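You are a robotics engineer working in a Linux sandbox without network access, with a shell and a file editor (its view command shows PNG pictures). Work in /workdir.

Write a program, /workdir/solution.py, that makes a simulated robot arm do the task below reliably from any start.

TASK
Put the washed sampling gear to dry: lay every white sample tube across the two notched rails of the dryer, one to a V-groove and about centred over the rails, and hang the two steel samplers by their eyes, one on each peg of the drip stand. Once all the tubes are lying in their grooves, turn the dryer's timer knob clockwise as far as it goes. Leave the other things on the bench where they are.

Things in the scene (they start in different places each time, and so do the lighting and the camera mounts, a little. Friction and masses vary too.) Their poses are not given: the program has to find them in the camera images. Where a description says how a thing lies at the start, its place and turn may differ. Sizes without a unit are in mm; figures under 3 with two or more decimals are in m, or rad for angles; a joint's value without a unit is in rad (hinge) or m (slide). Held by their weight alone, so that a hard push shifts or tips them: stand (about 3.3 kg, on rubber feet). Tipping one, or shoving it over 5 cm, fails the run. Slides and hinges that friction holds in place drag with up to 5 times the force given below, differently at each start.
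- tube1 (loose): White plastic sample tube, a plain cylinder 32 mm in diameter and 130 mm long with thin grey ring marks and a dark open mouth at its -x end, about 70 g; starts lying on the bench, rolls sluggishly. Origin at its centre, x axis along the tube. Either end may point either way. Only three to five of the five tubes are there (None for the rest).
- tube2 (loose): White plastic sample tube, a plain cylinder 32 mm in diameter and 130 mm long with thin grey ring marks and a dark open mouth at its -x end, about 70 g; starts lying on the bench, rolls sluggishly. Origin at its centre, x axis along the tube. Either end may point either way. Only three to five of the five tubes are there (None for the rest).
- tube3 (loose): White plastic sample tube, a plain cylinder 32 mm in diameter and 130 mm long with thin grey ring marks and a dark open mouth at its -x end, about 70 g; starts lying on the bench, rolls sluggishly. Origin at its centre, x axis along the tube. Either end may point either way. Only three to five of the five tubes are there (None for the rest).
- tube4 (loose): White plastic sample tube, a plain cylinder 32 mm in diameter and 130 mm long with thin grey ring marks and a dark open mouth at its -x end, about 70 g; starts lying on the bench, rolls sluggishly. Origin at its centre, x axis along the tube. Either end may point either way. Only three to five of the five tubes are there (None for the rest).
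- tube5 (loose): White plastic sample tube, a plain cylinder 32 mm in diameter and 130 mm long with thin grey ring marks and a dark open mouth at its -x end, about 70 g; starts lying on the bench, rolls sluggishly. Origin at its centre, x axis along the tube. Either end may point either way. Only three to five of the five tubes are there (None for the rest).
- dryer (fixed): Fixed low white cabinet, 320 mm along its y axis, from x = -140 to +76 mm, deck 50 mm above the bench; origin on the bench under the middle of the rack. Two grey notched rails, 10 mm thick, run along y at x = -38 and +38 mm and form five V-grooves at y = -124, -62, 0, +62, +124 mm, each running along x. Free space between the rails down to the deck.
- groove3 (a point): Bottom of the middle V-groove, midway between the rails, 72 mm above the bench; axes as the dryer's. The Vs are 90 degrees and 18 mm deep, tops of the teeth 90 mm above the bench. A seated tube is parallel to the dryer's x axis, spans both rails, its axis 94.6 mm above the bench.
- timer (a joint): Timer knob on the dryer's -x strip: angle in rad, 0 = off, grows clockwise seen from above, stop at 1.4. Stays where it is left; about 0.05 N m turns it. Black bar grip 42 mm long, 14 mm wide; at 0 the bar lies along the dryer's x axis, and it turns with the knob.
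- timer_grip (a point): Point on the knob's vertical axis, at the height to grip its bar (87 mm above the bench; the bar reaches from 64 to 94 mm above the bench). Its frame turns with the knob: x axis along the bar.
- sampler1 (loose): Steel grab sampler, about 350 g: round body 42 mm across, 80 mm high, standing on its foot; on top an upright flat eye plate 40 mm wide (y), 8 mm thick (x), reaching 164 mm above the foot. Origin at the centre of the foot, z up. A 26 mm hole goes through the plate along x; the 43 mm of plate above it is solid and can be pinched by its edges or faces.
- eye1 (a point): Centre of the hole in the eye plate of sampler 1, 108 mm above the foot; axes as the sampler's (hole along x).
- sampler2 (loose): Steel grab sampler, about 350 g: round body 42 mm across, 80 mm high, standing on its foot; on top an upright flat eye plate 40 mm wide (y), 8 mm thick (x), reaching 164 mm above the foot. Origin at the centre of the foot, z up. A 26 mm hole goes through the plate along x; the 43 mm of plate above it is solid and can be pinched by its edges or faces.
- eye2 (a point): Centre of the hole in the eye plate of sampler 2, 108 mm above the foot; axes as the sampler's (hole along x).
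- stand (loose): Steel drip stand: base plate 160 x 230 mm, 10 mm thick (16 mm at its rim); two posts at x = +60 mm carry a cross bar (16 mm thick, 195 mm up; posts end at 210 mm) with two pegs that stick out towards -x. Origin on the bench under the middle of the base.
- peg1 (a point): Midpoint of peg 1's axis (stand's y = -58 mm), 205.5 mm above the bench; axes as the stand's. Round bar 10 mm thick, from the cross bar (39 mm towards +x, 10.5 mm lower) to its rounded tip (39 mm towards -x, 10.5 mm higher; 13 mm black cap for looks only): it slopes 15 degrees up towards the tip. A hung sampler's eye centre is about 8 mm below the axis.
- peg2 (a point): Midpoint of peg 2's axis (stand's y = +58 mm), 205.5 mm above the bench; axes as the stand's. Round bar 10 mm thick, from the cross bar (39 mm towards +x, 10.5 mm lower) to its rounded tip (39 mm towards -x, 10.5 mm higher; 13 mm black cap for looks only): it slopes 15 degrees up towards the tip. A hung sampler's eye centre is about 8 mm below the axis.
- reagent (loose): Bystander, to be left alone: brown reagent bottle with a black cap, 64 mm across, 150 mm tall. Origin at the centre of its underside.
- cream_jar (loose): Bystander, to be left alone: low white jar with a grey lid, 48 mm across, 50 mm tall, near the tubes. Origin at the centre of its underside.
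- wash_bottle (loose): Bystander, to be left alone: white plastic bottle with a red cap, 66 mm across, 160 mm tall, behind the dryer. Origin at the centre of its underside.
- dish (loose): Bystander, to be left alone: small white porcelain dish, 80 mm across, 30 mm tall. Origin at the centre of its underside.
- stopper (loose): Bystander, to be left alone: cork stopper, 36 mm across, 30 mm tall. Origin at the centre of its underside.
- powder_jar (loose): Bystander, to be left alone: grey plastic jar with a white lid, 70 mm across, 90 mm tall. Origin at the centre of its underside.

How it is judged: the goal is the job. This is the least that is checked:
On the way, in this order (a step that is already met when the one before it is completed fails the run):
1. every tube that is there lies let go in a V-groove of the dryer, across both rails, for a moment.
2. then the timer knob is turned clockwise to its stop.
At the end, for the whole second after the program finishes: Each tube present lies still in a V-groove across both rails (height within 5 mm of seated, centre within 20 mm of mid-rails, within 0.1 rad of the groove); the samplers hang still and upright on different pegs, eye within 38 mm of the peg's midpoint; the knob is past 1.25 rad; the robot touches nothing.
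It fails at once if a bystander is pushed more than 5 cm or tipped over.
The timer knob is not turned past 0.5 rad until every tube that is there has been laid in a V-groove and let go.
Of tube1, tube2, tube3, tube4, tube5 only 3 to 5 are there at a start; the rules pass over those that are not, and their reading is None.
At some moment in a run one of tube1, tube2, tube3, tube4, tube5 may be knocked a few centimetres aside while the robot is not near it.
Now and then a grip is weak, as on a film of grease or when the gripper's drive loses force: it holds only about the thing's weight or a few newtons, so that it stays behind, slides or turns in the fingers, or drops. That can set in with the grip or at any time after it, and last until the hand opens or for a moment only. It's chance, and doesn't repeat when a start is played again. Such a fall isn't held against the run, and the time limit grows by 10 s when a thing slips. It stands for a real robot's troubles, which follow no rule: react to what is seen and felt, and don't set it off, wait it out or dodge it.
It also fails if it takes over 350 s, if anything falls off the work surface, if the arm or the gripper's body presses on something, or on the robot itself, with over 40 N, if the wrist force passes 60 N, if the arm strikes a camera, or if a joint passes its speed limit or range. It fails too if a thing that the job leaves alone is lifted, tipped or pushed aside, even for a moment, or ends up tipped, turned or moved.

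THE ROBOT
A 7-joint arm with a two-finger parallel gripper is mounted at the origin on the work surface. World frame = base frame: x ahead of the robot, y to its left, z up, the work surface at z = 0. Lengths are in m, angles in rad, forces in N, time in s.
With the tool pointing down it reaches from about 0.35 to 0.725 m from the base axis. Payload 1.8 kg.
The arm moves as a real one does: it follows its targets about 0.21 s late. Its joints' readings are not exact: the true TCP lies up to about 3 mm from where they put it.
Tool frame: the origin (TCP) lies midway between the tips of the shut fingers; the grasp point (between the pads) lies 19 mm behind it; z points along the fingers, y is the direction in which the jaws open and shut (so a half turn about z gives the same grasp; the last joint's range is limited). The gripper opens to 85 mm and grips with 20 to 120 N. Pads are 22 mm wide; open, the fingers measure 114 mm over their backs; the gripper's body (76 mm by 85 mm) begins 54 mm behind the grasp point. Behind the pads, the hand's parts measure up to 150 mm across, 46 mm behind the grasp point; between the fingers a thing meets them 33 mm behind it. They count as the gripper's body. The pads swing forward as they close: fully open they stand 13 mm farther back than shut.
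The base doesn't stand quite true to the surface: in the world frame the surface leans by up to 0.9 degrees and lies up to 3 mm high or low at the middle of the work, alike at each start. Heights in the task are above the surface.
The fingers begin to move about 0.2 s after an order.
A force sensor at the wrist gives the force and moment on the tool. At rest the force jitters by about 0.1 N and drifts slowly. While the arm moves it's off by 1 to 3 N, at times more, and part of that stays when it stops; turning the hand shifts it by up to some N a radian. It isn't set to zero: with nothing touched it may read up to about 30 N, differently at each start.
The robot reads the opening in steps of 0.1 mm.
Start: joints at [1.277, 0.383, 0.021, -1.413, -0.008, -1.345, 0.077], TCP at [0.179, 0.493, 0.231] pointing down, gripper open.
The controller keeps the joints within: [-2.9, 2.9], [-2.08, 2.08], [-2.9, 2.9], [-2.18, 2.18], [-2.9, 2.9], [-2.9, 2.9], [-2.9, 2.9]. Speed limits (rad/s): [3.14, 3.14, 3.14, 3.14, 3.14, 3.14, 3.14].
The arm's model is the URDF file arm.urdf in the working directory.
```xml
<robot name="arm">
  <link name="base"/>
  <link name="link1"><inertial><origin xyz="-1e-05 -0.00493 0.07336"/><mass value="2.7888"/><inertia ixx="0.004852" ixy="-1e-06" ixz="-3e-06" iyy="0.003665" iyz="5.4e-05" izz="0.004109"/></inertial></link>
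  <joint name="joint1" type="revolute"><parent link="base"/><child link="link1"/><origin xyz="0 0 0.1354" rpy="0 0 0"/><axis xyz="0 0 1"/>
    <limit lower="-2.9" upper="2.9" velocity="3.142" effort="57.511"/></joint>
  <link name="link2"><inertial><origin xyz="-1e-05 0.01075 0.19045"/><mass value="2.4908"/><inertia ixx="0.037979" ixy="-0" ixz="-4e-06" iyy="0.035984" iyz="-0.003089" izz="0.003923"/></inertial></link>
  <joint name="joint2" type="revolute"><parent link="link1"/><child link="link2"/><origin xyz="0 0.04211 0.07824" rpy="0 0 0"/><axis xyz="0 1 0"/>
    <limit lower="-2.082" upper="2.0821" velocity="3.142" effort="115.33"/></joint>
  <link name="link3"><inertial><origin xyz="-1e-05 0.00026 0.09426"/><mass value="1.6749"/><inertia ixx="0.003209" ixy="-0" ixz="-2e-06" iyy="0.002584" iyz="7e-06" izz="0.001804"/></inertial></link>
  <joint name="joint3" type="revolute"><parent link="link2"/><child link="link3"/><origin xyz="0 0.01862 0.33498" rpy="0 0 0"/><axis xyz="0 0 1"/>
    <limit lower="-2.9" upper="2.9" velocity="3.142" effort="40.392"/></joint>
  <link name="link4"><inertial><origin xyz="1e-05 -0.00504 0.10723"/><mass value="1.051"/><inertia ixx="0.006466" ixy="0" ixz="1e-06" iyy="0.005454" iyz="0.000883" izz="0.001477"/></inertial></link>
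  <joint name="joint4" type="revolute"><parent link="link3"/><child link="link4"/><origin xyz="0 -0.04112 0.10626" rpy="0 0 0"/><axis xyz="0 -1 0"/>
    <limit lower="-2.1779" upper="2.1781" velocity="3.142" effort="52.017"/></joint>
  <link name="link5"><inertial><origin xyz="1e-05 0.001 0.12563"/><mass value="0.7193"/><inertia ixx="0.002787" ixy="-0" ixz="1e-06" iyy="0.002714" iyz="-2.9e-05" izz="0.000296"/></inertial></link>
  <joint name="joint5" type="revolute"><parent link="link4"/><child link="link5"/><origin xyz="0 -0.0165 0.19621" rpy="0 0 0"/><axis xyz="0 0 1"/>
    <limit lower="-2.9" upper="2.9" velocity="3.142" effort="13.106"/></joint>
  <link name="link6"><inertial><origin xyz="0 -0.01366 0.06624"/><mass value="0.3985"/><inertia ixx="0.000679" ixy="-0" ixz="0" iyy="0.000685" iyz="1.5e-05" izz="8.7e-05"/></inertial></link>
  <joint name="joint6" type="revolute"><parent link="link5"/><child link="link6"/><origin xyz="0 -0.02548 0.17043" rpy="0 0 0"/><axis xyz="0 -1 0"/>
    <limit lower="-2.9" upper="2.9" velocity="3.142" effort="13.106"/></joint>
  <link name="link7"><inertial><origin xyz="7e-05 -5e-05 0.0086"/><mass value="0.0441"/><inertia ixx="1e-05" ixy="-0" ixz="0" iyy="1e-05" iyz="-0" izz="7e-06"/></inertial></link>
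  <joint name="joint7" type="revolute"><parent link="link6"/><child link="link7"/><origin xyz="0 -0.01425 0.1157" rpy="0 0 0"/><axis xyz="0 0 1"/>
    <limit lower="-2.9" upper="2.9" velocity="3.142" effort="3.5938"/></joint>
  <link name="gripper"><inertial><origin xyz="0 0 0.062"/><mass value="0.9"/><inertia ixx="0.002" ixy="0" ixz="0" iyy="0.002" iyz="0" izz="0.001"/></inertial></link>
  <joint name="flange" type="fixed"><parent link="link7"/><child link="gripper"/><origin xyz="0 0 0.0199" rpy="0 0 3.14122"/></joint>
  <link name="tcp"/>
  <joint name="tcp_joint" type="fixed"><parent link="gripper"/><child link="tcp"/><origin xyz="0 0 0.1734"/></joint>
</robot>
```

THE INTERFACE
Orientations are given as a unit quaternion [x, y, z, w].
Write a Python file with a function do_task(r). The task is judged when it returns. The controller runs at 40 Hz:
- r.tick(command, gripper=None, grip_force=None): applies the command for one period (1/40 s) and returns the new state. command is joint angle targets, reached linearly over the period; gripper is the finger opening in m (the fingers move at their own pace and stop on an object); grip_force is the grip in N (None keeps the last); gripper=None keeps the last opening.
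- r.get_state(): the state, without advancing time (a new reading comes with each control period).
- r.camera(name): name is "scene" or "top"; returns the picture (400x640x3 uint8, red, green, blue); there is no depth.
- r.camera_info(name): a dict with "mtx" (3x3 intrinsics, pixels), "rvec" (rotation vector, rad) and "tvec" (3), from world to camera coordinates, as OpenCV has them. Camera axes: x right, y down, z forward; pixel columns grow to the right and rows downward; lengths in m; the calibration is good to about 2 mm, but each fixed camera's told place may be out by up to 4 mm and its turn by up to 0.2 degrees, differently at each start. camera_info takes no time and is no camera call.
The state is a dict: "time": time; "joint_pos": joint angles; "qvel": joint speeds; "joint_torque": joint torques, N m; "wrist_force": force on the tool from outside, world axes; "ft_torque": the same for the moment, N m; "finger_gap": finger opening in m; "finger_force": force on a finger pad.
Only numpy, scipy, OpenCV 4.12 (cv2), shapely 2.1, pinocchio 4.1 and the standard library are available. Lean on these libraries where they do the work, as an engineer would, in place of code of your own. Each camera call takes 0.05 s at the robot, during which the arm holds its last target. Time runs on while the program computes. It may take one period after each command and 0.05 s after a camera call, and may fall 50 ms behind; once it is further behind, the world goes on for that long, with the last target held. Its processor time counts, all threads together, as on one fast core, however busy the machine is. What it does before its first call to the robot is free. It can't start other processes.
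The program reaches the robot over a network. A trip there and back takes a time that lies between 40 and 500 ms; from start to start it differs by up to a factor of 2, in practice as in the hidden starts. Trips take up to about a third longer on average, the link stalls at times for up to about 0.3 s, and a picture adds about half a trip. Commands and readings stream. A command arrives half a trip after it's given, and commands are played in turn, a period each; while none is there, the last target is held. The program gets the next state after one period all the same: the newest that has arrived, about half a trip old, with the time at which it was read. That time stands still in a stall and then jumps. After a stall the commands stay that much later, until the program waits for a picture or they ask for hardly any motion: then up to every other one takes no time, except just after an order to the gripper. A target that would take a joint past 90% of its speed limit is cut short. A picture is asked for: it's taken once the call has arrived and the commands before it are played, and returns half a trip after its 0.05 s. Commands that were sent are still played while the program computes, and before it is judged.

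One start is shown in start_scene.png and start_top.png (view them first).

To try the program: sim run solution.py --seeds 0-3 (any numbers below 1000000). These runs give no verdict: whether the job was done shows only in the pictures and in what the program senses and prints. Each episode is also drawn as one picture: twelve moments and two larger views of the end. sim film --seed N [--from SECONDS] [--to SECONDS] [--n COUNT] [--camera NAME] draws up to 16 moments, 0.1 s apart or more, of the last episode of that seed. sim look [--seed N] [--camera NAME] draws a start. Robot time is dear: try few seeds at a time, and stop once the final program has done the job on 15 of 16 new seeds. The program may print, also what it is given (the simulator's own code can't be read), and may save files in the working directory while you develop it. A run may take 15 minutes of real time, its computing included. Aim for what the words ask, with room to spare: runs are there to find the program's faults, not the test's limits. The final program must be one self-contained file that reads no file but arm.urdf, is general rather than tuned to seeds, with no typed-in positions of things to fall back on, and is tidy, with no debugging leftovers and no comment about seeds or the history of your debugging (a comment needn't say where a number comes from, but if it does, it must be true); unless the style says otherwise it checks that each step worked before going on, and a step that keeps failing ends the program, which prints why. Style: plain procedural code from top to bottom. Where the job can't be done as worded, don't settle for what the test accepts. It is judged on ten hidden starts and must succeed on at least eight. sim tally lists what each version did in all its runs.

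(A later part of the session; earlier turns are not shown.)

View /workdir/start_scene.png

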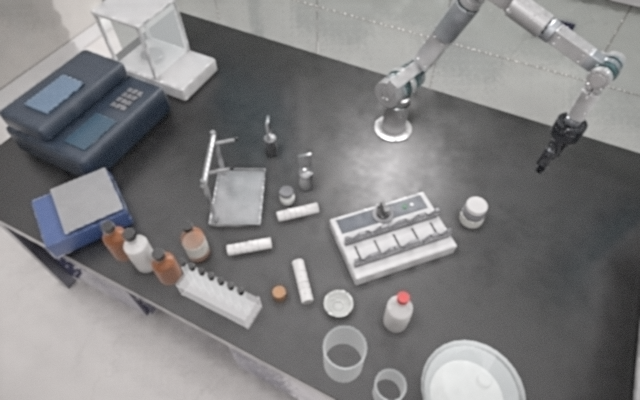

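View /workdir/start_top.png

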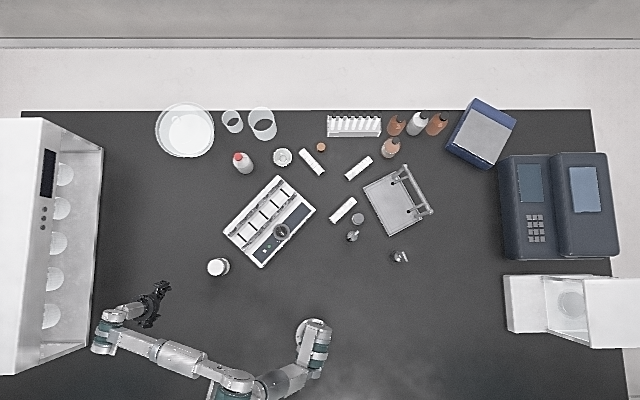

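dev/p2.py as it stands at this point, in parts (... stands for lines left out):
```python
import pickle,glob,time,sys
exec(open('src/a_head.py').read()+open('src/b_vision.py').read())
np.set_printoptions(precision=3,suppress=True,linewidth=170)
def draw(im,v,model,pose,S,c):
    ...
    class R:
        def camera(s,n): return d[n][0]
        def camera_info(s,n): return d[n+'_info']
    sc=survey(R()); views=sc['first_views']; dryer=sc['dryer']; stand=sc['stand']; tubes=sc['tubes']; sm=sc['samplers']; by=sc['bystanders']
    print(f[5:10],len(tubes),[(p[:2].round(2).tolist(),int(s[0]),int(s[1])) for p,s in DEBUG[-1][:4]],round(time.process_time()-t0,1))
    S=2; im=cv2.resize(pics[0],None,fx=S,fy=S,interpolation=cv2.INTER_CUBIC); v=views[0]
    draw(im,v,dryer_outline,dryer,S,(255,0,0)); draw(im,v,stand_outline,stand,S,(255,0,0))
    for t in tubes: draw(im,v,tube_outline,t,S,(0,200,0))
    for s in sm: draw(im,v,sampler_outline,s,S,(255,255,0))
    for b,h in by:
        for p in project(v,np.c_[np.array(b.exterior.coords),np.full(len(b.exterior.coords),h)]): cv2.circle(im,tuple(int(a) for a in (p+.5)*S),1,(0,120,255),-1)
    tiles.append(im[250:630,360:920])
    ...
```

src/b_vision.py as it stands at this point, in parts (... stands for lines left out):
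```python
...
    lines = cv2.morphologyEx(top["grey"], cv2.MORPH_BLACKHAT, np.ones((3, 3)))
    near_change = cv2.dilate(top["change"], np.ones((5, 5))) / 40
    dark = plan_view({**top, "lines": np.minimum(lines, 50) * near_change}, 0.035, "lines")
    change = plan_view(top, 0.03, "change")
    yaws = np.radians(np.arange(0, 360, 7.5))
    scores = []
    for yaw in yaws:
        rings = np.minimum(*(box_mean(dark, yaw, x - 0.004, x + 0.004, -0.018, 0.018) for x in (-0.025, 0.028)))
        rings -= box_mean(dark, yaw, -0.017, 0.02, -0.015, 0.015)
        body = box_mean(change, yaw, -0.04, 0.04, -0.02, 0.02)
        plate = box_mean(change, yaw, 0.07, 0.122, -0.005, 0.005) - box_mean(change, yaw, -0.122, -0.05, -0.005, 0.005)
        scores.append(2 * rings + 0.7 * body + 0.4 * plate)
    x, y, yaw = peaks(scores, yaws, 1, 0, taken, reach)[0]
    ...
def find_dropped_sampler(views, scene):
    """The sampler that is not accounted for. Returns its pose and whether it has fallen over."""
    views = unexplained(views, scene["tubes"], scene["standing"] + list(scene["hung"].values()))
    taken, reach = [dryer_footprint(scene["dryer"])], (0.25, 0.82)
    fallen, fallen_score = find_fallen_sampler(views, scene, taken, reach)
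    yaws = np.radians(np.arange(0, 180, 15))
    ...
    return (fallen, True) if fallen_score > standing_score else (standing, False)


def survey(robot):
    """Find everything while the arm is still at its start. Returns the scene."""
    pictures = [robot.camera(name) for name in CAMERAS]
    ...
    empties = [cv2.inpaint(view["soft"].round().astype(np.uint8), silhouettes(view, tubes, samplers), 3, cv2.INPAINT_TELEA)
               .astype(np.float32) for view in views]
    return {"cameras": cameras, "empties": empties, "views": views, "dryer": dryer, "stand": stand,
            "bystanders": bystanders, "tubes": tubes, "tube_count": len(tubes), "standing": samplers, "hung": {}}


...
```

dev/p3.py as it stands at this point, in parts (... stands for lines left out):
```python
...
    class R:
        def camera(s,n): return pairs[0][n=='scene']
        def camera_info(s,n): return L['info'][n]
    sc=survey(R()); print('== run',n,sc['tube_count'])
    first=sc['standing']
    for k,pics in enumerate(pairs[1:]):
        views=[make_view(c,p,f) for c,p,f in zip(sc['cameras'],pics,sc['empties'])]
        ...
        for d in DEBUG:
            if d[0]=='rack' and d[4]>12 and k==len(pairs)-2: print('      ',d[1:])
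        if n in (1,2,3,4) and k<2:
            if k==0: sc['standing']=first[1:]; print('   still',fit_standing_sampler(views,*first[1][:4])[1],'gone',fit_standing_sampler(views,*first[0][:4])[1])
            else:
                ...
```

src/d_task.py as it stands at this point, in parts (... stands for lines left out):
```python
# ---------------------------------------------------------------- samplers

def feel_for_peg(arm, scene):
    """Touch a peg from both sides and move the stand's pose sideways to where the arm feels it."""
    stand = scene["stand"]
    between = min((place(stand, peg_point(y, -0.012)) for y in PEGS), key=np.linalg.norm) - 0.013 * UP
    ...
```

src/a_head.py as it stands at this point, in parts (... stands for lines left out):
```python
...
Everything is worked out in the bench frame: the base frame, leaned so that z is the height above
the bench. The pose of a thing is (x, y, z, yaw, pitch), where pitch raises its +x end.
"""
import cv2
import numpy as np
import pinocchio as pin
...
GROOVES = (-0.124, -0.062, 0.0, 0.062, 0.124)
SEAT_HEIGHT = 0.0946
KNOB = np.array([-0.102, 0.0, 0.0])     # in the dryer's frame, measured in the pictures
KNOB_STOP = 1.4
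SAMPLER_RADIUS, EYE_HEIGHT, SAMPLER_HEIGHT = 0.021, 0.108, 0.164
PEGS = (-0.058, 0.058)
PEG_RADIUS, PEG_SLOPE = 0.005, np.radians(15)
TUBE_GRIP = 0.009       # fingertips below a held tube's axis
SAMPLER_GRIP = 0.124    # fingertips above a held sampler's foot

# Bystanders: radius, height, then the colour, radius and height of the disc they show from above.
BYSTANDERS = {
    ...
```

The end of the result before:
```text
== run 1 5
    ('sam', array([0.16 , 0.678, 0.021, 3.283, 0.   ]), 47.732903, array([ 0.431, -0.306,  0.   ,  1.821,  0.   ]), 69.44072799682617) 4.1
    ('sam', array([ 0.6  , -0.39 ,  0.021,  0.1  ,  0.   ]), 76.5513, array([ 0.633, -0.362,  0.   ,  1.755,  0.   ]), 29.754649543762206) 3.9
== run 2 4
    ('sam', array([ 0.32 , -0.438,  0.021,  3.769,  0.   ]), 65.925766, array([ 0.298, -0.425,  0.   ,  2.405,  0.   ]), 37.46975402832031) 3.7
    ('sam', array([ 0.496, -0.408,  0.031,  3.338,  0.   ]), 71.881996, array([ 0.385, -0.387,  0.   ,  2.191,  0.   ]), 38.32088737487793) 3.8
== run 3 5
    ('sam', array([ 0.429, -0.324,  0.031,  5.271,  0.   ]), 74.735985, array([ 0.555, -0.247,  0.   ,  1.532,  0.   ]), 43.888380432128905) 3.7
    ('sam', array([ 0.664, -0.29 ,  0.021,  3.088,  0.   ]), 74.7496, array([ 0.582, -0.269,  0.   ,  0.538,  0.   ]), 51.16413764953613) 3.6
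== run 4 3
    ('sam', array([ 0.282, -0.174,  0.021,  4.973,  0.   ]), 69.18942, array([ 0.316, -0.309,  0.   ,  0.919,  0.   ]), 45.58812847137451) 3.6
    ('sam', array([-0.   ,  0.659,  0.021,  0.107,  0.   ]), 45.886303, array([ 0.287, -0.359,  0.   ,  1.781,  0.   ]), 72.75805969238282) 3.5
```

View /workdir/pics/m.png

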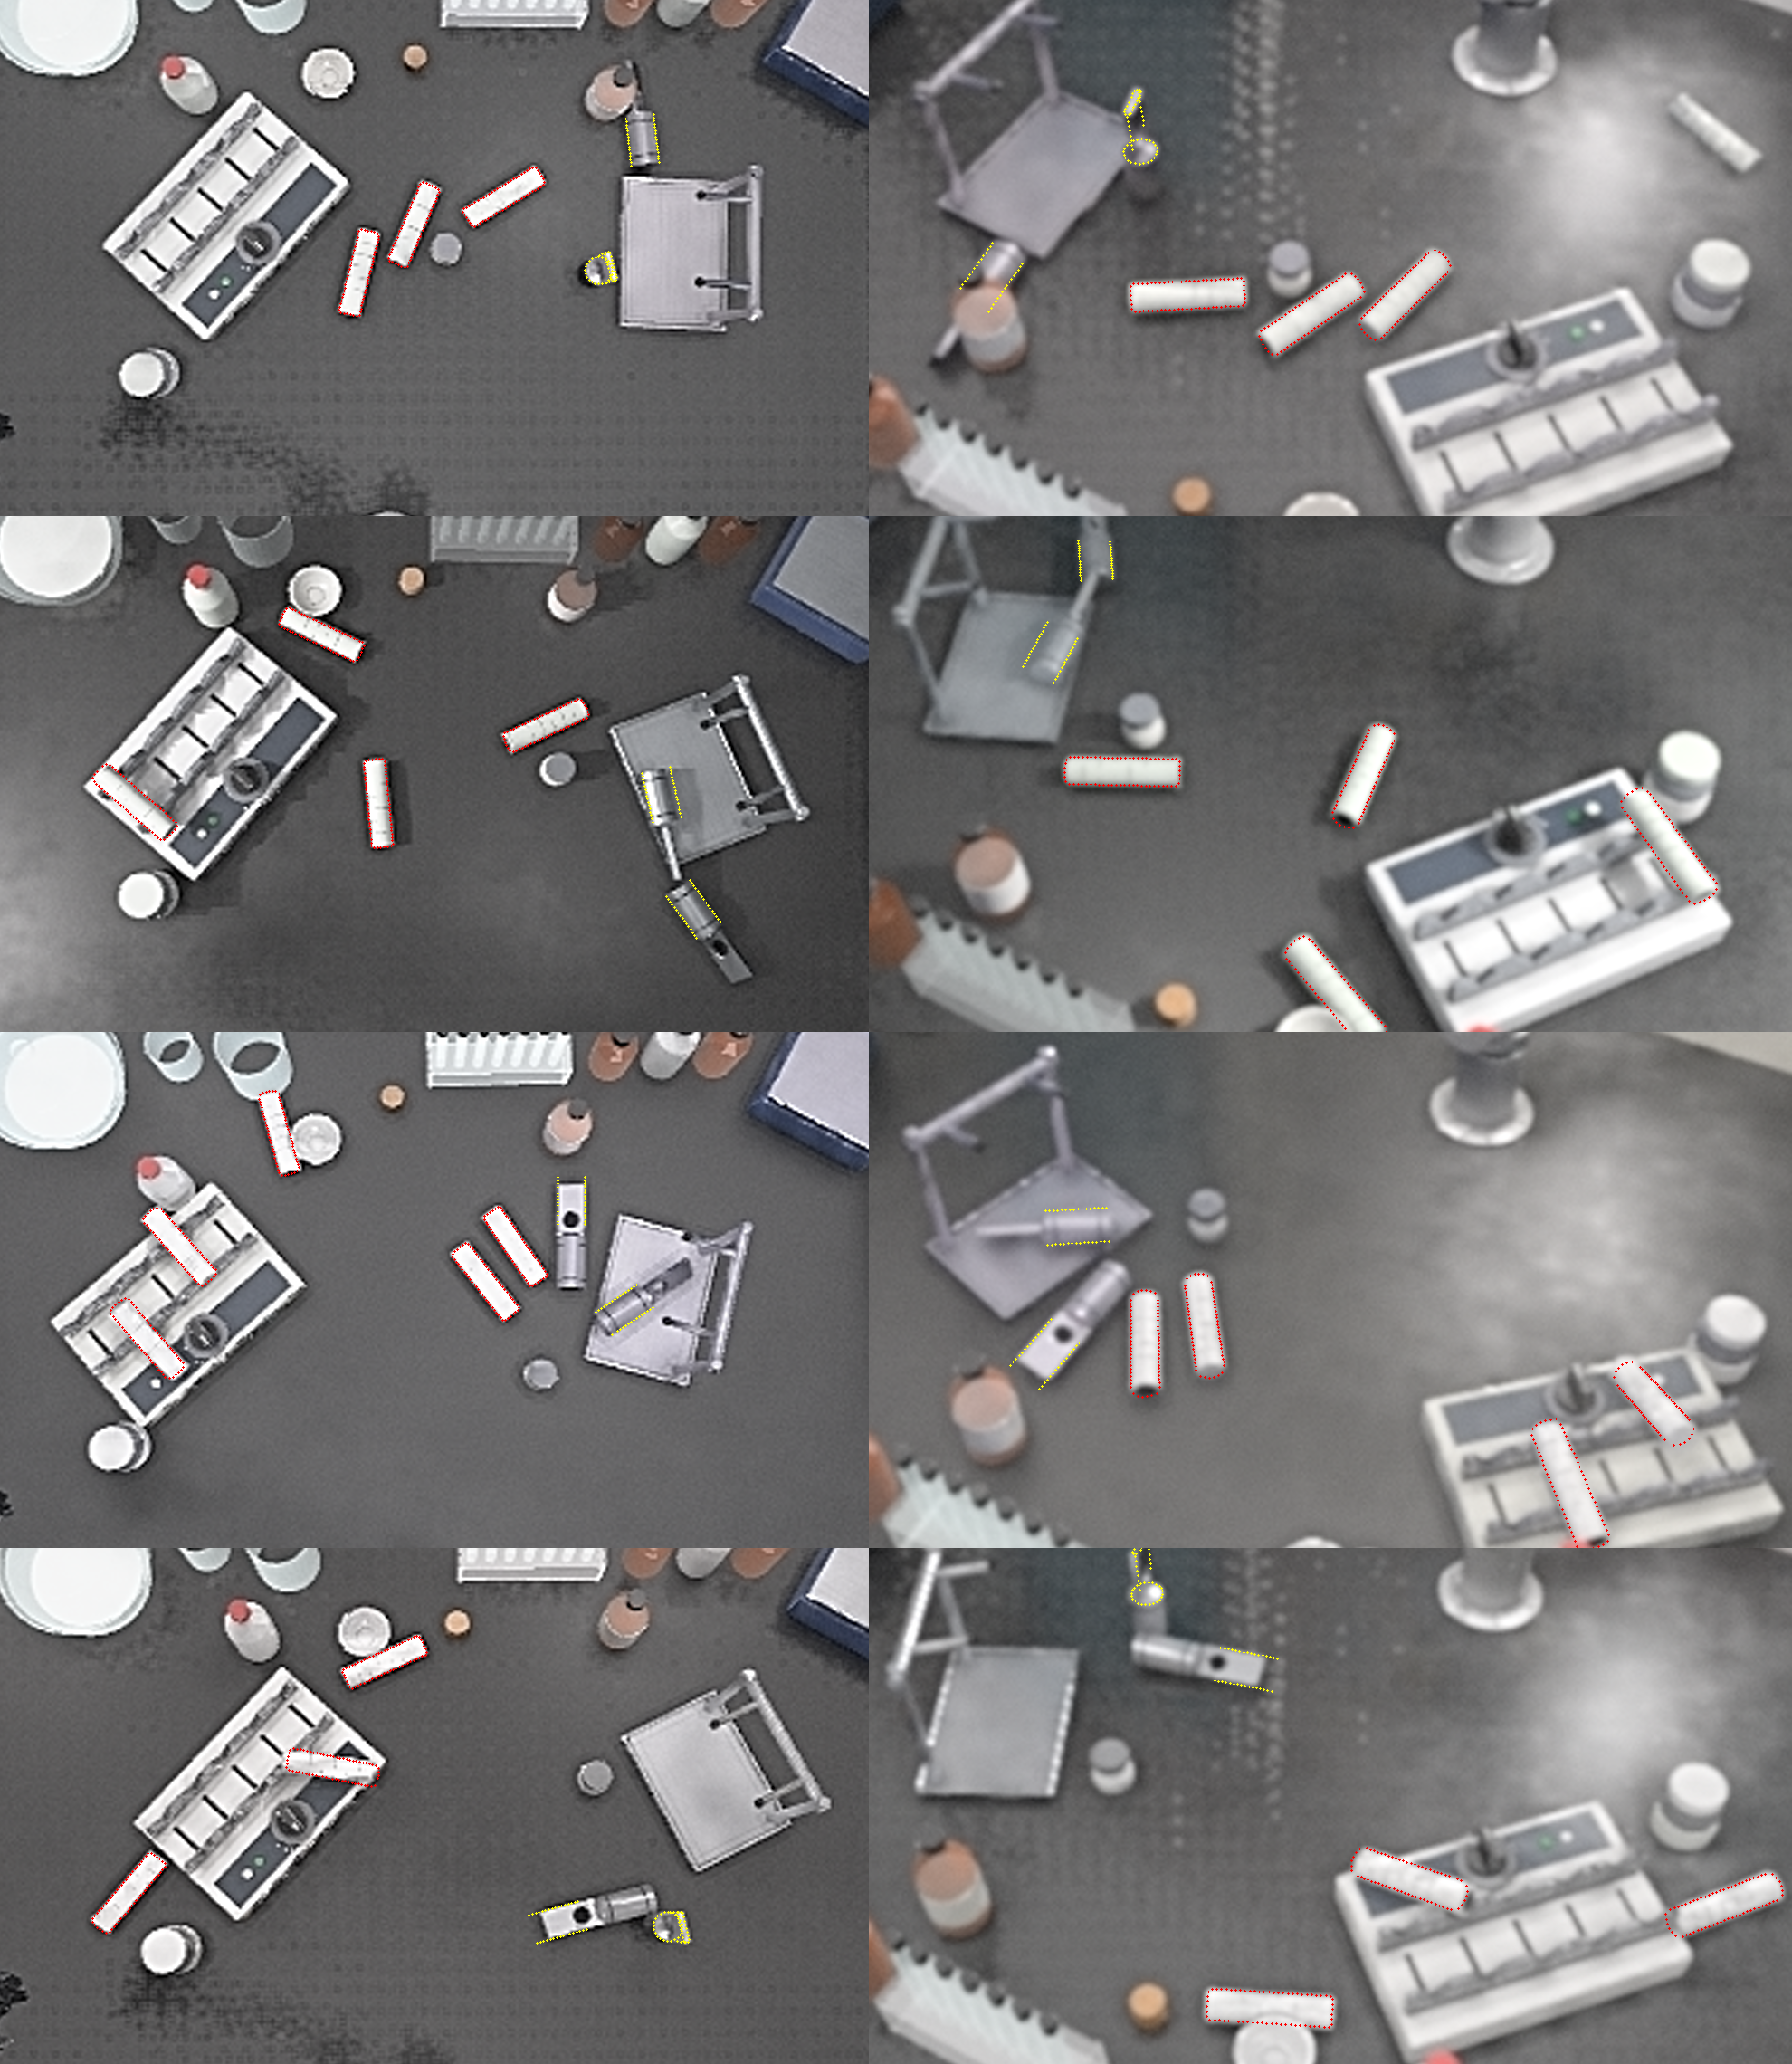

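```bash
cd /workdir; python3 - <<'E'
s=open('src/b_vision.py').read()
s=s.replace('''    change = plan_view(top, 0.03, "change")
''','''    change = plan_view(top, 0.03, "change")
    # A plate that lies flat is as wide as the body, but has the dark eye in it.
    hole = np.clip(80 - plan_view(top, 0.03, "soft"), 0, 40)
''')
s=s.replace('''        body = box_mean(change, yaw, -0.04, 0.04, -0.02, 0.02)
''','''        body = box_mean(change, yaw, -0.04, 0.04, -0.02, 0.02) - 4 * box_mean(hole, yaw, -0.036, 0.036, -0.006, 0.006)
''')
s=s.replace('''taken, reach = [dryer_footprint(scene["dryer"])], (0.25, 0.82)''','''taken, reach = [dryer_footprint(scene["dryer"]).buffer(0.01), scene["arm_cover"]], (0.25, 0.82)''')
s=s.replace("def survey(robot):","def survey(robot, home):")
s=s.replace('''"tube_count": len(tubes), "standing": samplers, "hung": {}}''','''"tube_count": len(tubes), "standing": samplers, "hung": {},
            "arm_cover": disc(home, 0.3)}''')
open('src/b_vision.py','w').write(s)

s=open('src/c_motion.py').read()
i=s.index("def settle("); j=s.index("def follow(")
s=s[:i]+'''def settle(arm):
    """Wait until the arm has caught up with its targets, or has stopped against something."""
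    start = arm["state"]["time"]
    while np.abs(arm["state"]["joint_pos"] - arm["target"]).max() > 0.004 and arm["state"]["time"] < start + 1.5:
        tick(arm)


def load(state):
    return np.r_[state["wrist_force"], state["ft_torque"]]


def resting_load(arm):
    """The force and moment on the wrist with the arm at rest."""
    settle(arm)
    return np.mean([load(state) for state in wait(arm, 0.3)[-8:]], axis=0)


def measured_pose(arm):
    return hand_pose(arm, arm["state"]["joint_pos"])


'''+s[j:]
s=s.replace("(rest - load(arm))[:3]",'(rest - load(arm["state"]))[:3]').replace('hand_pose(arm, arm["state"]["joint_pos"])[0] - position) > 0.0003','measured_pose(arm)[0] - position) > 0.0006')
s=s.replace("duration = max(distance / speed, np.sqrt(distance / 0.25))","duration = max(distance / speed, np.sqrt(distance / 0.2))")
s=s.replace('''def hand_yaw(point, yaw):
    """Of the two yaws that give the same grasp, the one nearer the middle of the last joint's range."""
    return azimuth(point) + wrap(yaw - azimuth(point), np.pi)
''','''def hand_yaw(point, yaw, near=None):
    """Of the two yaws that give the same grasp, one that suits the last joint's range, if it can be near `near`."""
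    middle = azimuth(point) + (0 if near is None else np.clip(wrap(near - azimuth(point)), -0.7, 0.7))
    return middle + wrap(yaw - middle, np.pi)
''')
i=s.index("# ---------------------------------------------------------------- keeping clear")
s=s[:i]+'''# ---------------------------------------------------------------- keeping clear
# An obstacle is (footprint, bottom, top).

def obstacles(scene, leave_out=None):
    dryer, stand = scene["dryer"], scene["stand"]
    found = scene["bystanders"] + [
        (dryer_footprint(dryer), 0, 0.05), (disc(place(dryer, KNOB), 0.022), 0, 0.094),
        (stand_footprint(stand), 0, 0.016), (footprint(stand, 0.052, 0.068, -0.1, 0.1), 0.187, 0.203)]
    for side in (-1, 1):
        found.append((footprint(dryer, side * 0.033, side * 0.043, -0.155, 0.155), 0, 0.09))
        found.append((disc(place(stand, (0.06, side * 0.097, 0)), 0.01), 0, 0.21))
    for y in PEGS:
        found.append((footprint(stand, -0.023, 0.06, y - PEG_RADIUS, y + PEG_RADIUS), 0.19, 0.221))
        if y in scene["hung"]:
            found.append((footprint(stand, 0.0, 0.07, y - SAMPLER_RADIUS, y + SAMPLER_RADIUS), 0.08, 0.254))
    for tube in scene["tubes"]:
        if tube is not leave_out:
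            # Brushing a tube does no harm, so it counts a little smaller than it is.
            top = tube[2] + TUBE_RADIUS + TUBE_HALF * abs(np.sin(tube[4]))
            found.append((tube_footprint(tube).buffer(-0.004), 0, top))
    for sampler in scene["standing"]:
        if sampler is not leave_out:
            found.append((disc(sampler, SAMPLER_RADIUS), 0, sampler[2] + 0.08))
            found.append((footprint(sampler, -0.005, 0.005, -0.02, 0.02), 0, sampler[2] + SAMPLER_HEIGHT))
    return found


def hand_boxes(position, turn, gap):
    """The corners of boxes that enclose the fingers, the gripper's body and the wrist."""
    half = gap / 2
    layers = [(0, 0.037, 0.011, half + 0.015), (0.037, 0.046, 0.016, half + 0.024), (0.046, 0.07, 0.02, half + 0.033),
              (0.07, 0.11, 0.04, 0.07), (0.11, 0.17, 0.04, 0.05), (0.17, 0.24, 0.05, 0.05), (0.24, 0.35, 0.07, 0.07)]
    boxes = [corners(-thick, thick, -wide, wide, -far, -near) for near, far, thick, wide in layers]
    return np.array(boxes) @ turn.T + position


def hand_clearance(things, position, turn, gap):
    """The least distance from the hand to any of the obstacles, negative if they overlap."""
    shapes, bottoms, tops = (np.array(column) for column in zip(*things))
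    boxes = hand_boxes(position, turn, gap)
    hulls = shapely.convex_hull(shapely.multipoints(boxes[..., :2]))[:, None]
    vertical = np.maximum(boxes[..., 2].min(axis=1)[:, None] - tops, bottoms - boxes[..., 2].max(axis=1)[:, None])
    sideways = shapely.distance(hulls, shapes)
    for box, thing in np.argwhere((sideways == 0) & (vertical < 0)):
        sideways[box, thing] = -hulls[box, 0].intersection(shapes[thing]).area / 0.022
    return np.maximum(sideways, vertical).min()


def travel(arm, things, position, turn, below=0.0, radius=0.085, speed=0.45):
    """Go up, across and down to a pose, over the obstacles within `radius`, with `below` hanging from the hand."""
    start, start_turn = hand_pose(arm)
    ends = np.array([(np.hypot(*point[:2]), azimuth(point)) for point in (start, position)])
    frames = rotation(-ends[0, 1]) @ start_turn, rotation(-ends[1, 1]) @ turn
    # Yaw is blended apart from lean, so that the last joint never takes the way round the back.
    yaws = [azimuth(frame[:, 0]) for frame in frames]
    leans = [pin.log3(frame @ pointing_down(yaw).T) for frame, yaw in zip(frames, yaws)]

    def path(u, height=0.0):
        reach, bearing = ends[0] + u * (ends[1] - ends[0])
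        frame = pin.exp3(leans[0] + u * (leans[1] - leans[0])) @ pointing_down(yaws[0] + u * (yaws[1] - yaws[0]))
        return rotation(bearing) @ (reach, 0, height), rotation(bearing) @ frame

    track = shapely.MultiPoint([path(u)[0][:2] for u in np.linspace(0, 1, 80)])
    height = max([start[2], position[2]] + [top + below + 0.018 for shape, _, top in things if shape.distance(track) < radius])
    if height > start[2] + 0.001:
        move(arm, np.r_[start[:2], height])
    follow(arm, lambda u: path(u, height), 0.5 + np.linalg.norm((position - start)[:2]) / speed)
    if height > position[2] + 0.001:
        move(arm, position, turn)


def back_off(arm, distance):
    """Draw the hand back along its fingers."""
    position, turn = hand_pose(arm)
    move(arm, position - distance * turn[:, 2], speed=0.08)


def look(arm, scene):
    """Take the arm out of the way, look with both cameras and find the tubes."""
    travel(arm, obstacles(scene), arm["home"], pointing_down(azimuth(arm["home"])))
    wait(arm, 0.2)
    scene["views"] = [make_view(camera, arm["robot"].camera(name), empty)
                      for camera, name, empty in zip(scene["cameras"], CAMERAS, scene["empties"])]
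    scene["tubes"] = find_tubes(scene["views"], scene)


'''
open('src/c_motion.py','w').write(s)
for f in ('dev/p3.py','dev/p2.py'):
    s=open(f).read().replace("survey(R())","survey(R(),np.array([.18,.49,.23]))").replace("sc['first_views']","sc['views']").replace("sc['samplers']","sc['standing']").replace("for b,h in by","for b,_,h in by").replace("int(s[0]),int(s[1])) for p,s in DEBUG[-1][:4]","int(s)) for p,s in DEBUG[-1][:4]"); open(f,'w').write(s)
E
cat > src/d_task.py <<'E'
# ---------------------------------------------------------------- grasping things that lie

def plan_grasp(things, pose, radius, alongs, leans, near=None):
    """The best grasp across a cylinder, with `alongs` and `leans` listed in order of preference."""
    best = None
    for (rank, lean), along, (slack, aside) in itertools.product(enumerate(leans), alongs, OPENINGS):
        cost = 0.1 * abs(along - alongs[0]) + 0.002 * rank
        if best and best["merit"] >= AMPLE_ROOM - cost:
            continue
        centre, gap = place(pose, (along, aside, 0)), 2 * radius + slack
        flip = hand_yaw(centre, pose[3], near) - pose[3]
        turn = lean_into_reach(centre, rotation(pose[3], pose[4] - lean) @ pointing_down(flip))
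        position = centre + FINGER_DEPTH * turn[:, 2]
        position[2] += max(0, 0.002 - hand_boxes(position, turn, gap)[..., 2].min())
        room = min(hand_clearance(things, position, turn, gap), slack / 2 - abs(aside), AMPLE_ROOM)
        if not best or room - cost > best["merit"]:
            best = {"merit": room - cost, "room": room, "position": position, "turn": turn, "gap": gap,
                    "along": along, "lean": lean, "pose": pose}
    return best


def carried_to(grasp, goal):
    """The hand's pose that puts a grasped thing at the goal pose."""
    position = place(goal, unplace(grasp["pose"], grasp["position"]) * (1, 0, 1))
    return position, rotation(*goal[3:]) @ rotation(*grasp["pose"][3:]).T @ grasp["turn"]


def hover(arm, scene, grasp):
    tick(arm, gap=grasp["gap"])
    travel(arm, obstacles(scene), grasp["position"] - 0.04 * grasp["turn"][:, 2], grasp["turn"])


def take(arm, grasp, width, force):
    """From the hover, go down, grip and lift a little. Returns whether the thing is in the hand."""
    touch = feel(arm, grasp["position"], 0.025, 4, grasp["turn"])
    if touch is not None and np.linalg.norm(touch - grasp["position"]) > 0.005:
        print("the fingers landed on something")
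        back_off(arm, 0.04)
        return False
    set_fingers(arm, width - 0.014, force, 0.06)
    print("took", arm["state"]["finger_gap"], arm["state"]["finger_force"])
    if not holding(arm, width):
        print("the fingers did not close on the thing")
        set_fingers(arm, grasp["gap"])
    back_off(arm, 0.025)
    return holding(arm, width)


# ---------------------------------------------------------------- samplers

def feel_for_peg(arm, scene, peg):
    """Touch a peg from both sides and move the stand's pose sideways to where the arm feels it."""
    stand = scene["stand"]
    astride = place(stand, peg_point(peg, -0.012)) - 0.014 * UP
    turn, side = pointing_down(hand_yaw(astride, stand[3])), rotation(stand[3])[:, 1]
    tick(arm, gap=0.036, force=40)
    travel(arm, obstacles(scene), astride + 0.026 * UP, turn)
    rest = resting_load(arm)
    if feel(arm, astride, 0.02, 3, turn, rest) is None:
        play = arm["state"]["finger_gap"] - 2 * PEG_RADIUS
        move(arm, astride + 0.004 * side, turn, 0.012)
        first = feel(arm, astride + play * side, 0.005, 1.5, turn, rest)
        if first is not None:
            move(arm, first - (play - 0.005) * side, turn, 0.03)
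            second = feel(arm, first - (play + 0.008) * side, 0.005, 1.5, turn)
            if second is not None and abs((first - second) @ side - play) < 0.004:
                shift = ((first + second) / 2 - astride) @ side * side
                print("peg shift", shift @ side, (first - second) @ side - play)
                stand[:3] += shift
                move(arm, astride + shift, turn)
                move(arm, astride + shift + 0.04 * UP, turn)
                return True
    print("could not feel the peg where it was seen")
    move(arm, hand_pose(arm)[0] + 0.04 * UP, turn)
    return False


def plan_pinch(scene, sampler, yaw, grip, gaps):
    """The pinch of an upright sampler's plate that is widest and most upright while it has room."""
    things, position = obstacles(scene, sampler), sampler[:3] + grip * UP
    options = []
    for lean, gap in itertools.product((0, 0.3, -0.3), gaps):
        turn = rotation(yaw, lean) @ pointing_down(hand_yaw(position, yaw) - yaw)
        room = min(hand_clearance(things, position, turn, gap), 0.006)
        options.append({"merit": room - 0.01 * abs(lean), "room": room, "position": position, "turn": turn,
                        "gap": gap, "pose": sampler})
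    return max(options, key=lambda option: option["merit"])


def pinch(arm, scene, grasp, width, force):
    """Come down on a sampler's plate and close on it. Returns the load before closing, or None."""
    tick(arm, gap=grasp["gap"])
    above = grasp["pose"][2] + SAMPLER_HEIGHT + 0.008 - grasp["position"][2]
    start = grasp["position"] + above / grasp["turn"][2, 2] * grasp["turn"][:, 2]
    travel(arm, obstacles(scene, grasp["pose"]) + [(disc(grasp["pose"], 0.02), 0, start[2] - 0.018)], start, grasp["turn"])
    rest = resting_load(arm)
    if feel(arm, grasp["position"], 0.03, 4, grasp["turn"], rest) is None:
        set_fingers(arm, width - 0.014 if width > 0.014 else 0, force, 0.045)
        print("pinch", arm["state"]["finger_gap"], arm["state"]["finger_force"], grasp["room"], grasp["gap"])
        if holding(arm, width):
            return rest
        set_fingers(arm, grasp["gap"])
    print("the fingers missed the sampler's plate")
    move(arm, start)
    return None


def pick_sampler(arm, scene, sampler):
    """Square the plate by pinching its faces, then lift it by its edges, which centres its eye."""
    faces = plan_pinch(scene, sampler, sampler[3] + np.pi / 2, 0.134, (0.04, 0.032, 0.026))
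    if faces["room"] > 0:
        if pinch(arm, scene, faces, PLATE_THICKNESS, 60) is None:
            return None
        set_fingers(arm, 0.026, speed=0.06)
        back_off(arm, 0.038)
    edges = plan_pinch(scene, sampler, sampler[3], SAMPLER_GRIP, (0.066, 0.058, 0.052))
    empty = pinch(arm, scene, edges, PLATE_WIDTH, 80)
    if empty is None:
        return None
    move(arm, edges["position"] + 0.012 * UP, speed=0.03)
    weight = (empty - resting_load(arm))[2]
    print("weight", weight)
    if weight > 2 and holding(arm, PLATE_WIDTH):
        return edges
    print("the sampler stayed behind")
    set_down(arm, edges["position"], edges["gap"], 0.05)
    return None


def set_down(arm, position, gap, retreat):
    """Lower what is held until it stands on something, let go and draw back."""
    feel(arm, position - 0.004 * UP, 0.012, 2.5)
    set_fingers(arm, gap, speed=0.05)
    back_off(arm, retreat)


def hang_sampler(arm, scene, grasp, peg):
    """Thread the held sampler on a peg and let go. Failing that, put it back. Returns whether it hangs."""
    stand, sampler = scene["stand"], grasp["pose"]

    def hand_at(along, yaw):
        return carried_to(grasp, np.r_[place(stand, peg_point(peg, along)) - EYE_HEIGHT * UP, yaw, 0])

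    def awkwardness(yaw):
        position, turn = hand_at(0, yaw)
        return abs(wrap(azimuth(turn[:, 0]) - azimuth(position))) - 10 * turn[:, 2] @ rotation(stand[3])[:, 0]

    yaw = min((stand[3], stand[3] + np.pi), key=awkwardness)
    front, turn = hand_at(-0.08, yaw)
    things = obstacles(scene, sampler)
    travel(arm, things, front, turn, SAMPLER_GRIP, 0.032, 0.3)
    move(arm, hand_at(-0.056, yaw)[0], turn, 0.05)
    rest, inside = resting_load(arm), hand_at(0.002, yaw)[0]
    if (holding(arm, PLATE_WIDTH) and feel(arm, hand_at(-0.032, yaw)[0], 0.01, 2.5, turn, rest) is None
            and feel(arm, inside, 0.025, 3.5, turn, rest) is None):
        seat = feel(arm, inside - 0.016 * UP, 0.006, 1.8, turn, rest)
        print("seat", None if seat is None else seat - inside, arm["state"]["finger_force"])
        if seat is not None and holding(arm, PLATE_WIDTH):
            set_fingers(arm, 0.06, speed=0.05)
            back_off(arm, 0.052)
            scene["hung"][peg] = np.r_[place(stand, peg_point(peg, 0.014)) - (EYE_HEIGHT + 0.008) * UP, stand[3], 0]
            return True
        move(arm, inside, turn, 0.03)
    if not holding(arm, PLATE_WIDTH):
        print("the sampler slipped out of the fingers")
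        set_fingers(arm, 0.06)
        back_off(arm, 0.05)
        return False
    print("the sampler's eye did not go over the peg")
    move(arm, front, turn, 0.05)
    travel(arm, things, grasp["position"] + 0.045 * UP, grasp["turn"], SAMPLER_GRIP + 0.03, 0.032, 0.3)
    set_down(arm, grasp["position"], grasp["gap"], 0.05)
    return False


def right_sampler(arm, scene, fallen):
    """Take a fallen sampler by its body to a free spot and stand it up, or lay it there if the grasp forbids that."""
    things = obstacles(scene)
    grasp = plan_grasp(things, fallen, SAMPLER_RADIUS, (0.042, 0.03, 0.054, 0.018, 0.066), (0.4, 0.25, 0, -0.35, -0.7))
    print("fallen", fallen, grasp)
    if grasp["room"] < -0.003:
        raise RuntimeError("there is no room to grasp the fallen sampler")
    upright = grasp["lean"] > 0 and grasp["along"] > 0.025
    height, pitch = (0, np.pi / 2) if upright else (SAMPLER_RADIUS, 0)
    goals = [np.r_[rotation(bearing)[:2, 0] * reach, height, bearing + side * np.pi / 2, pitch]
             for reach in (0.42, 0.48) for bearing in np.arange(-1.25, 0.3, 0.1) for side in (-1, 1)]

    def merit(goal):
        around = min(shape.distance(shapely.MultiPoint(axis_points(goal, 0, SAMPLER_HEIGHT)[:, :2])) for shape, _, _ in things)
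        room = min(hand_clearance(things, *carried_to(grasp, goal), 0.075), around - 0.04, 0.05)
        return room - 0.02 * np.linalg.norm(goal[:2] - fallen[:2])

    goal = max(goals, key=merit)
    position, turn = carried_to(grasp, goal)
    level_turn = carried_to(grasp, np.r_[goal[:4], 0])[1]
    hover(arm, scene, grasp)
    if not take(arm, grasp, 2 * SAMPLER_RADIUS, 100):
        return
    move(arm, hand_pose(arm)[0] + 0.03 * UP)
    travel(arm, things, position + 0.06 * UP, level_turn, 0.025, 0.14, 0.3)
    move(arm, position + 0.06 * UP, turn)
    move(arm, position + 0.016 * UP)
    set_down(arm, position - 0.01 * UP, 0.075, 0.07)
    move(arm, np.r_[hand_pose(arm)[0][:2], 0.2])
    move(arm, hand_pose(arm)[0], level_turn)


def hangs(scene, peg):
    """Whether the last pictures show a sampler on the peg."""
    stand = scene["stand"]
    poses = [np.r_[place(stand, peg_point(peg, along)) - (EYE_HEIGHT + 0.008) * UP, stand[3], 0]
             for along in np.arange(-0.03, 0.031, 0.003)]
    pose = most_new_edges(scene["views"], sampler_outline, poses, 1)[0]
    strengths = fit(scene["views"], sampler_outline, pose, (0.002, 0.002, 0.002, 0.1, 0), new=True)[1]
    print("hangs", peg, unplace(stand, pose[:3]), strengths)
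    return sum(strengths) > 18


def recount_samplers(arm, scene):
    """Look where both samplers are. Returns the pose of one that has fallen over, or None."""
    look(arm, scene)
    scene["hung"] = {peg: pose for peg, pose in scene["hung"].items() if hangs(scene, peg)}
    fits = [fit_standing_sampler(scene["views"], *pose[:4]) for pose in scene["standing"]]
    print("refit", fits)
    scene["standing"] = [pose for pose, score in fits if score > 40]
    while len(scene["hung"]) + len(scene["standing"]) < len(PEGS):
        pose, has_fallen = find_dropped_sampler(scene["views"], scene)
        print("dropped", DEBUG[-1])
        if has_fallen:
            return pose
        scene["standing"].append(pose)
    return None


def hang_samplers(arm, scene):
    stand, felt, setbacks = scene["stand"], False, 0
    while len(scene["hung"]) < len(PEGS):
        # The sampler nearest the stand goes first, to the peg that is farthest from the other one.
        sampler, *others = sorted(scene["standing"], key=lambda pose: np.linalg.norm(pose[:2] - stand[:2]))
        peg = max((y for y in PEGS if y not in scene["hung"]),
                  key=lambda y: np.linalg.norm(place(stand, (-0.06, y, 0))[:2] - (others or [sampler])[0][:2]))
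        felt = felt or feel_for_peg(arm, scene, peg)
        grasp = pick_sampler(arm, scene, sampler) if felt else None
        if grasp and hang_sampler(arm, scene, grasp, peg):
            scene["standing"] = others
            if others:
                continue
        else:
            setbacks += 1
        while (fallen := recount_samplers(arm, scene)) is not None and setbacks <= MOST_SETBACKS:
            print("a sampler has fallen over")
            right_sampler(arm, scene, fallen)
            setbacks += 1
        if setbacks > MOST_SETBACKS:
            raise RuntimeError("hanging the samplers keeps failing")
        seen = fit(scene["views"], stand_outline, scene["stand_seen"])[0]
        print("stand moved", seen - scene["stand_seen"])
        if not felt or np.linalg.norm((seen - scene["stand_seen"]) * (1, 1, 0, 0.1, 0)) > 0.002:
            stand[:], scene["stand_seen"], felt = seen, seen, False


# ---------------------------------------------------------------- tubes

def groove_of(scene, tube):
    """The groove in which a tube lies well seated, or None."""
    x, y, z = unplace(scene["dryer"], tube[:3])
    groove = min(GROOVES, key=lambda groove: abs(groove - y))
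    square = abs(wrap(tube[3] - scene["dryer"][3], np.pi)) < 0.12 and abs(tube[4]) < 0.25
    return groove if square and abs(x) < 0.013 and abs(y - groove) < 0.008 and abs(z - SEAT_HEIGHT) < 0.01 else None


def free_groove(scene, tube):
    """The free groove farthest from where the tubes come from, so that none is carried over another."""
    dryer = scene["dryer"]
    others = shapely.union_all([tube_footprint(other) for other in scene["tubes"] if other is not tube])
    free = [y for y in GROOVES if not others.intersects(footprint(dryer, -0.065, 0.065, y - 0.024, y + 0.024))]
    if not free:
        raise RuntimeError("no groove is free")
    return free[:scene["tube_count"] - sum(groove_of(scene, other) is not None for other in scene["tubes"])][-1]


def tube_was_knocked(arm, scene, tube):
    """Whether, seen from the side with the hand hovering, something white has turned up near the tube."""
    before = scene["views"][1]
    now = make_view(before["camera"], arm["robot"].camera(CAMERAS[1]))
    old, new = plan_view(before, tube[2], "soft"), plan_view(now, tube[2], "soft")
    white = np.median(along_axis(before, "soft", tube, -0.05, 0.05))
    area = np.sum(covered([tube_footprint(tube).buffer(0.045)]) & (new > old + 45) & (new > white - 30)) * CELL ** 2
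    print("knock area", area)
    return area > 0.0004


def lay_tube(arm, scene, grasp):
    tube, dryer = grasp["pose"], scene["dryer"]
    groove = free_groove(scene, tube)
    print("tube", tube, {k: grasp[k] for k in ("room", "gap", "along", "lean")}, groove)
    hover(arm, scene, grasp)
    if tube_was_knocked(arm, scene, tube):
        print("a tube has moved since the last look")
        return
    if not take(arm, grasp, 2 * TUBE_RADIUS, 40):
        return
    seats = [carried_to(grasp, np.r_[place(dryer, (0, groove, SEAT_HEIGHT)), dryer[3] + flip, 0]) for flip in (0, np.pi)]
    seat, turn = min(seats, key=lambda pose: abs(wrap(azimuth(pose[1][:, 0]) - azimuth(pose[0]))))
    # Fingers that hold the tube near an end come down over a rail, so they let go higher.
    seat += (0.002 if abs(grasp["along"]) < 0.017 else 0.008) * UP
    things, radius = obstacles(scene, tube), 0.08 + abs(grasp["along"])
    travel(arm, things, hand_pose(arm)[0], turn, 0.01, radius)
    travel(arm, things, seat + 0.016 * UP, turn, 0.01, radius, 0.3)
    settle(arm)
    if holding(arm, 2 * TUBE_RADIUS):
        touch = feel(arm, seat, 0.014, 2.5)
        print("touch", None if touch is None else touch - seat, arm["state"]["finger_force"])
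    else:
        print("the tube slipped out of the fingers")
    set_fingers(arm, 0.046, speed=0.05)
    back_off(arm, 0.035)


def lay_tubes(arm, scene):
    """Lay tubes, looking after each, until the pictures show them all seated."""
    for _ in range(scene["tube_count"] + MOST_SETBACKS + 1):
        loose = [tube for tube in scene["tubes"] if groove_of(scene, tube) is None]
        print("racked", [(unplace(scene["dryer"], t[:3]).round(3).tolist(), round(float(t[4]), 2)) for t in scene["tubes"] if t[2] > 0.03])
        if not loose and len(scene["tubes"]) >= scene["tube_count"]:
            return
        if loose:
            alongs = sorted(np.arange(-0.048, 0.049, 0.008), key=abs)
            grasps = [plan_grasp(obstacles(scene, tube), tube, TUBE_RADIUS, alongs, (0, 0.35, -0.35), scene["dryer"][3])
                      for tube in loose]
            # Tubes that lie badly on the dryer go first, as they block grooves.
            grasp = max(grasps, key=lambda grasp: grasp["merit"] + 0.1 * (grasp["pose"][2] > 0.06 and grasp["room"] > 0))
            if grasp["room"] < -0.003:
                raise RuntimeError("there is no room to grasp any of the remaining tubes")
            lay_tube(arm, scene, grasp)
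        look(arm, scene)
    raise RuntimeError("laying the tubes keeps failing" if loose else "a tube is missing")


# ---------------------------------------------------------------- the timer

def twist(arm, axis, zero_yaw, start, end, speed):
    """Turn the hand clockwise about the knob, giving way to it. Returns the moments that resisted."""
    moments = []
    for angle in np.linspace(start, end, int(abs(end - start) / (speed * DT)) + 2):
        position = axis + 0.8 * (measured_pose(arm)[0] - axis) * (1, 1, 0)
        tick(arm, solve_joints(arm, position, pointing_down(zero_yaw - angle), arm["target"]))
        moments.append(arm["state"]["ft_torque"][2])
    return moments


def turn_timer(arm, scene):
    dryer = scene["dryer"]
    axis = place(dryer, KNOB) + 0.074 * UP
    zero_yaw = hand_yaw(axis, dryer[3] - KNOB_STOP / 2) + KNOB_STOP / 2
    angle, gap = 0.0, 0.04
    for _ in range(3):
        tick(arm, gap=gap)
        travel(arm, obstacles(scene), axis + 0.026 * UP, pointing_down(zero_yaw - angle))
        if feel(arm, axis, 0.02, 4) is None:
            set_fingers(arm, 0, 30, 0.04)
            gripped = axis + 0.8 * (measured_pose(arm)[0] - axis) * (1, 1, 0)
            print("knob", arm["state"]["finger_gap"], measured_pose(arm)[0] - axis)
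            running = np.median(twist(arm, gripped, zero_yaw, angle, KNOB_STOP - 0.05, 0.45))
            twist(arm, gripped, zero_yaw, KNOB_STOP - 0.05, KNOB_STOP + 0.045, 0.15)
            resistance = np.median([state["ft_torque"][2] for state in wait(arm, 0.9)[-8:]]) - running
            reached, held = wrap(zero_yaw - azimuth(measured_pose(arm)[1][:, 0])), arm["state"]["finger_gap"]
            print("knob", reached, held, resistance, running, measured_pose(arm)[0] - axis)
            twist(arm, gripped, zero_yaw, KNOB_STOP + 0.045, KNOB_STOP + 0.01, 0.1)
            set_fingers(arm, max(held + 0.016, gap - 0.01), speed=0.02)
            back_off(arm, 0.04)
            if abs(held - KNOB_BAR) < 0.0025 and reached > KNOB_STOP - 0.04 and resistance > 0.15:
                return
            # A bar that lags behind the hand wedges the fingers open, which tells where it is.
            lag = np.interp(held, (KNOB_BAR, 0.021, 0.032, 0.043), (0, 0.3, 0.6, 1.2))
            angle, gap = float(np.clip(reached - lag - 0.2, 0, KNOB_STOP - 0.4)), 0.05
        else:
            back_off(arm, 0.03)
            gap = 0.056
        print("the timer knob did not reach its stop")
    raise RuntimeError("turning the timer keeps failing")


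# ---------------------------------------------------------------- the job

def do_task(r):
    try:
        arm = connect(r)
        scene = survey(r, arm["home"])
        hang_samplers(arm, scene)
        lay_tubes(arm, scene)
        turn_timer(arm, scene)
        look(arm, scene)
        lay_tubes(arm, scene)
        if not all(hangs(scene, peg) for peg in PEGS):
            raise RuntimeError("a sampler no longer hangs on its peg")
        print("done: the samplers hang, the tubes lie in their grooves and the timer is at its stop")
    except RuntimeError as reason:
        print("stopped:", reason)
E
python3 - <<'E'
s=open('/workdir/src/a_head.py').read()
s=s.replace("TUBE_GRIP = 0.009       # fingertips below a held tube's axis\nSAMPLER_GRIP = 0.124    # fingertips above a held sampler's foot\n",'''
FINGER_DEPTH = 0.009    # fingertips beyond the axis of a held cylinder
SAMPLER_GRIP = 0.124    # fingertips above the foot of a sampler held by its plate
AMPLE_ROOM = 0.012      # more clearance than this makes a grasp no better
# Ways to straddle a cylinder: gap beyond its diameter, and sideways shift of the hand.
OPENINGS = ((0.028, 0), (0.02, 0), (0.016, 0), (0.012, 0), (0.02, 0.004), (0.02, -0.004))
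MOST_SETBACKS = 5
''').replace("KNOB_STOP = 1.4","KNOB_STOP, KNOB_BAR = 1.4, 0.014").replace("PEGS = (","PLATE_WIDTH, PLATE_THICKNESS = 0.04, 0.008\nPEGS = (").replace("import cv2","import itertools\n\nimport cv2")
open('/workdir/src/a_head.py','w').write(s)
s=open('/workdir/src/b_vision.py').read()
s=s.replace('"arm_cover": disc','"stand_seen": stand.copy(), "arm_cover": disc')
open('/workdir/src/b_vision.py','w').write(s)
E
sh dev/build.sh; OMP_NUM_THREADS=1 python3 dev/p3.py 1 2 3 4 | grep -E "sam|run" & OMP_NUM_THREADS=1 python3 dev/p2.py; wait
```

```text
== run 1 5
    ('sam', array([ 0.417, -0.354,  0.021,  1.34 ,  0.   ]), 25.940031, array([ 0.431, -0.306,  0.   ,  1.821,  0.   ]), 69.44072799682617) 4.0
    ('sam', array([ 0.6  , -0.39 ,  0.021,  0.1  ,  0.   ]), 76.5513, array([ 0.633, -0.362,  0.   ,  1.755,  0.   ]), 29.754649543762206) 4.0
== run 2 4
    ('sam', array([ 0.32 , -0.438,  0.021,  3.769,  0.   ]), 65.925766, array([ 0.298, -0.425,  0.   ,  2.405,  0.   ]), 37.46975402832031) 4.0
    ('sam', array([ 0.496, -0.408,  0.031,  3.338,  0.   ]), 71.881996, array([ 0.384, -0.384,  0.   ,  1.88 ,  0.   ]), 41.92519702911377) 4.2
== run 3 5
    ('sam', array([ 0.429, -0.324,  0.031,  5.271,  0.   ]), 74.735985, array([ 0.582, -0.269,  0.   ,  3.679,  0.   ]), 51.25614242553711) 4.0
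    ('sam', array([ 0.664, -0.29 ,  0.021,  3.088,  0.   ]), 64.80504, array([ 0.582, -0.269,  0.   ,  0.538,  0.   ]), 51.16413764953613) 4.1
== run 4 3
    ('sam', array([ 0.33 , -0.354,  0.021,  1.832,  0.   ]), 62.79064, array([ 0.316, -0.309,  0.   ,  0.927,  0.   ]), 45.59613399505615) 3.9
    ('sam', array([ 0.333, -0.248,  0.021,  4.446,  0.   ]), 16.256968, array([ 0.287, -0.359,  0.   ,  1.779,  0.   ]), 72.76177597045898) 4.2
cap00 4 [([0.31, -0.32], 67), ([0.35, -0.37], 63), ([0.49, -0.24], 30), ([0.6, 0.12], 24)] 9.8
cap01 3 [([0.31, -0.31], 78), ([0.42, -0.15], 78), ([0.38, 0.14], 43), ([0.44, 0.13], 40)] 10.1
cap02 3 [([0.39, -0.27], 73), ([0.29, -0.36], 64), ([0.52, -0.05], 41), ([0.45, 0.09], 41)] 10.3
cap03 3 [([0.42, -0.13], 65), ([0.36, -0.32], 49), ([0.39, 0.22], 39), ([0.13, 0.66], 33)] 9.3
cap04 5 [([0.45, -0.24], 70), ([0.36, -0.32], 55), ([0.48, 0.11], 43), ([0.52, 0.09], 39)] 9.5
cap05 5 [([0.4, -0.14], 62), ([0.46, -0.27], 56), ([0.36, -0.22], 33), ([0.62, -0.07], 27)] 9.3
cap06 3 [([0.5, -0.22], 70), ([0.35, -0.37], 58), ([0.56, -0.07], 38), ([0.49, 0.19], 37)] 9.5
cap07 5 [([0.37, -0.32], 61), ([0.35, -0.25], 46), ([0.47, -0.11], 32), ([0.14, 0.66], 31)] 9.1
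cap08 5 [([0.35, -0.4], 70), ([0.35, -0.24], 66), ([0.72, -0.14], 36), ([0.56, 0.23], 32)] 9.9
cap09 4 [([0.39, -0.19], 74), ([0.4, -0.34], 70), ([0.48, -0.09], 35), ([0.5, -0.19], 32)] 10.1
cap10 4 [([0.41, -0.29], 71), ([0.33, -0.33], 65), ([0.36, 0.29], 45), ([0.51, 0.09], 39)] 9.7
cap11 4 [([0.37, -0.27], 61), ([0.34, -0.35], 60), ([0.54, 0.14], 38), ([0.64, -0.03], 28)] 10.0
cap12 3 [([0.52, -0.21], 69), ([0.34, -0.4], 64), ([0.12, 0.65], 32), ([0.1, 0.71], 27)] 9.9
cap13 4 [([0.35, -0.3], 70), ([0.47, -0.26], 67), ([0.47, 0.12], 39), ([0.63, -0.19], 31)] 9.5
```

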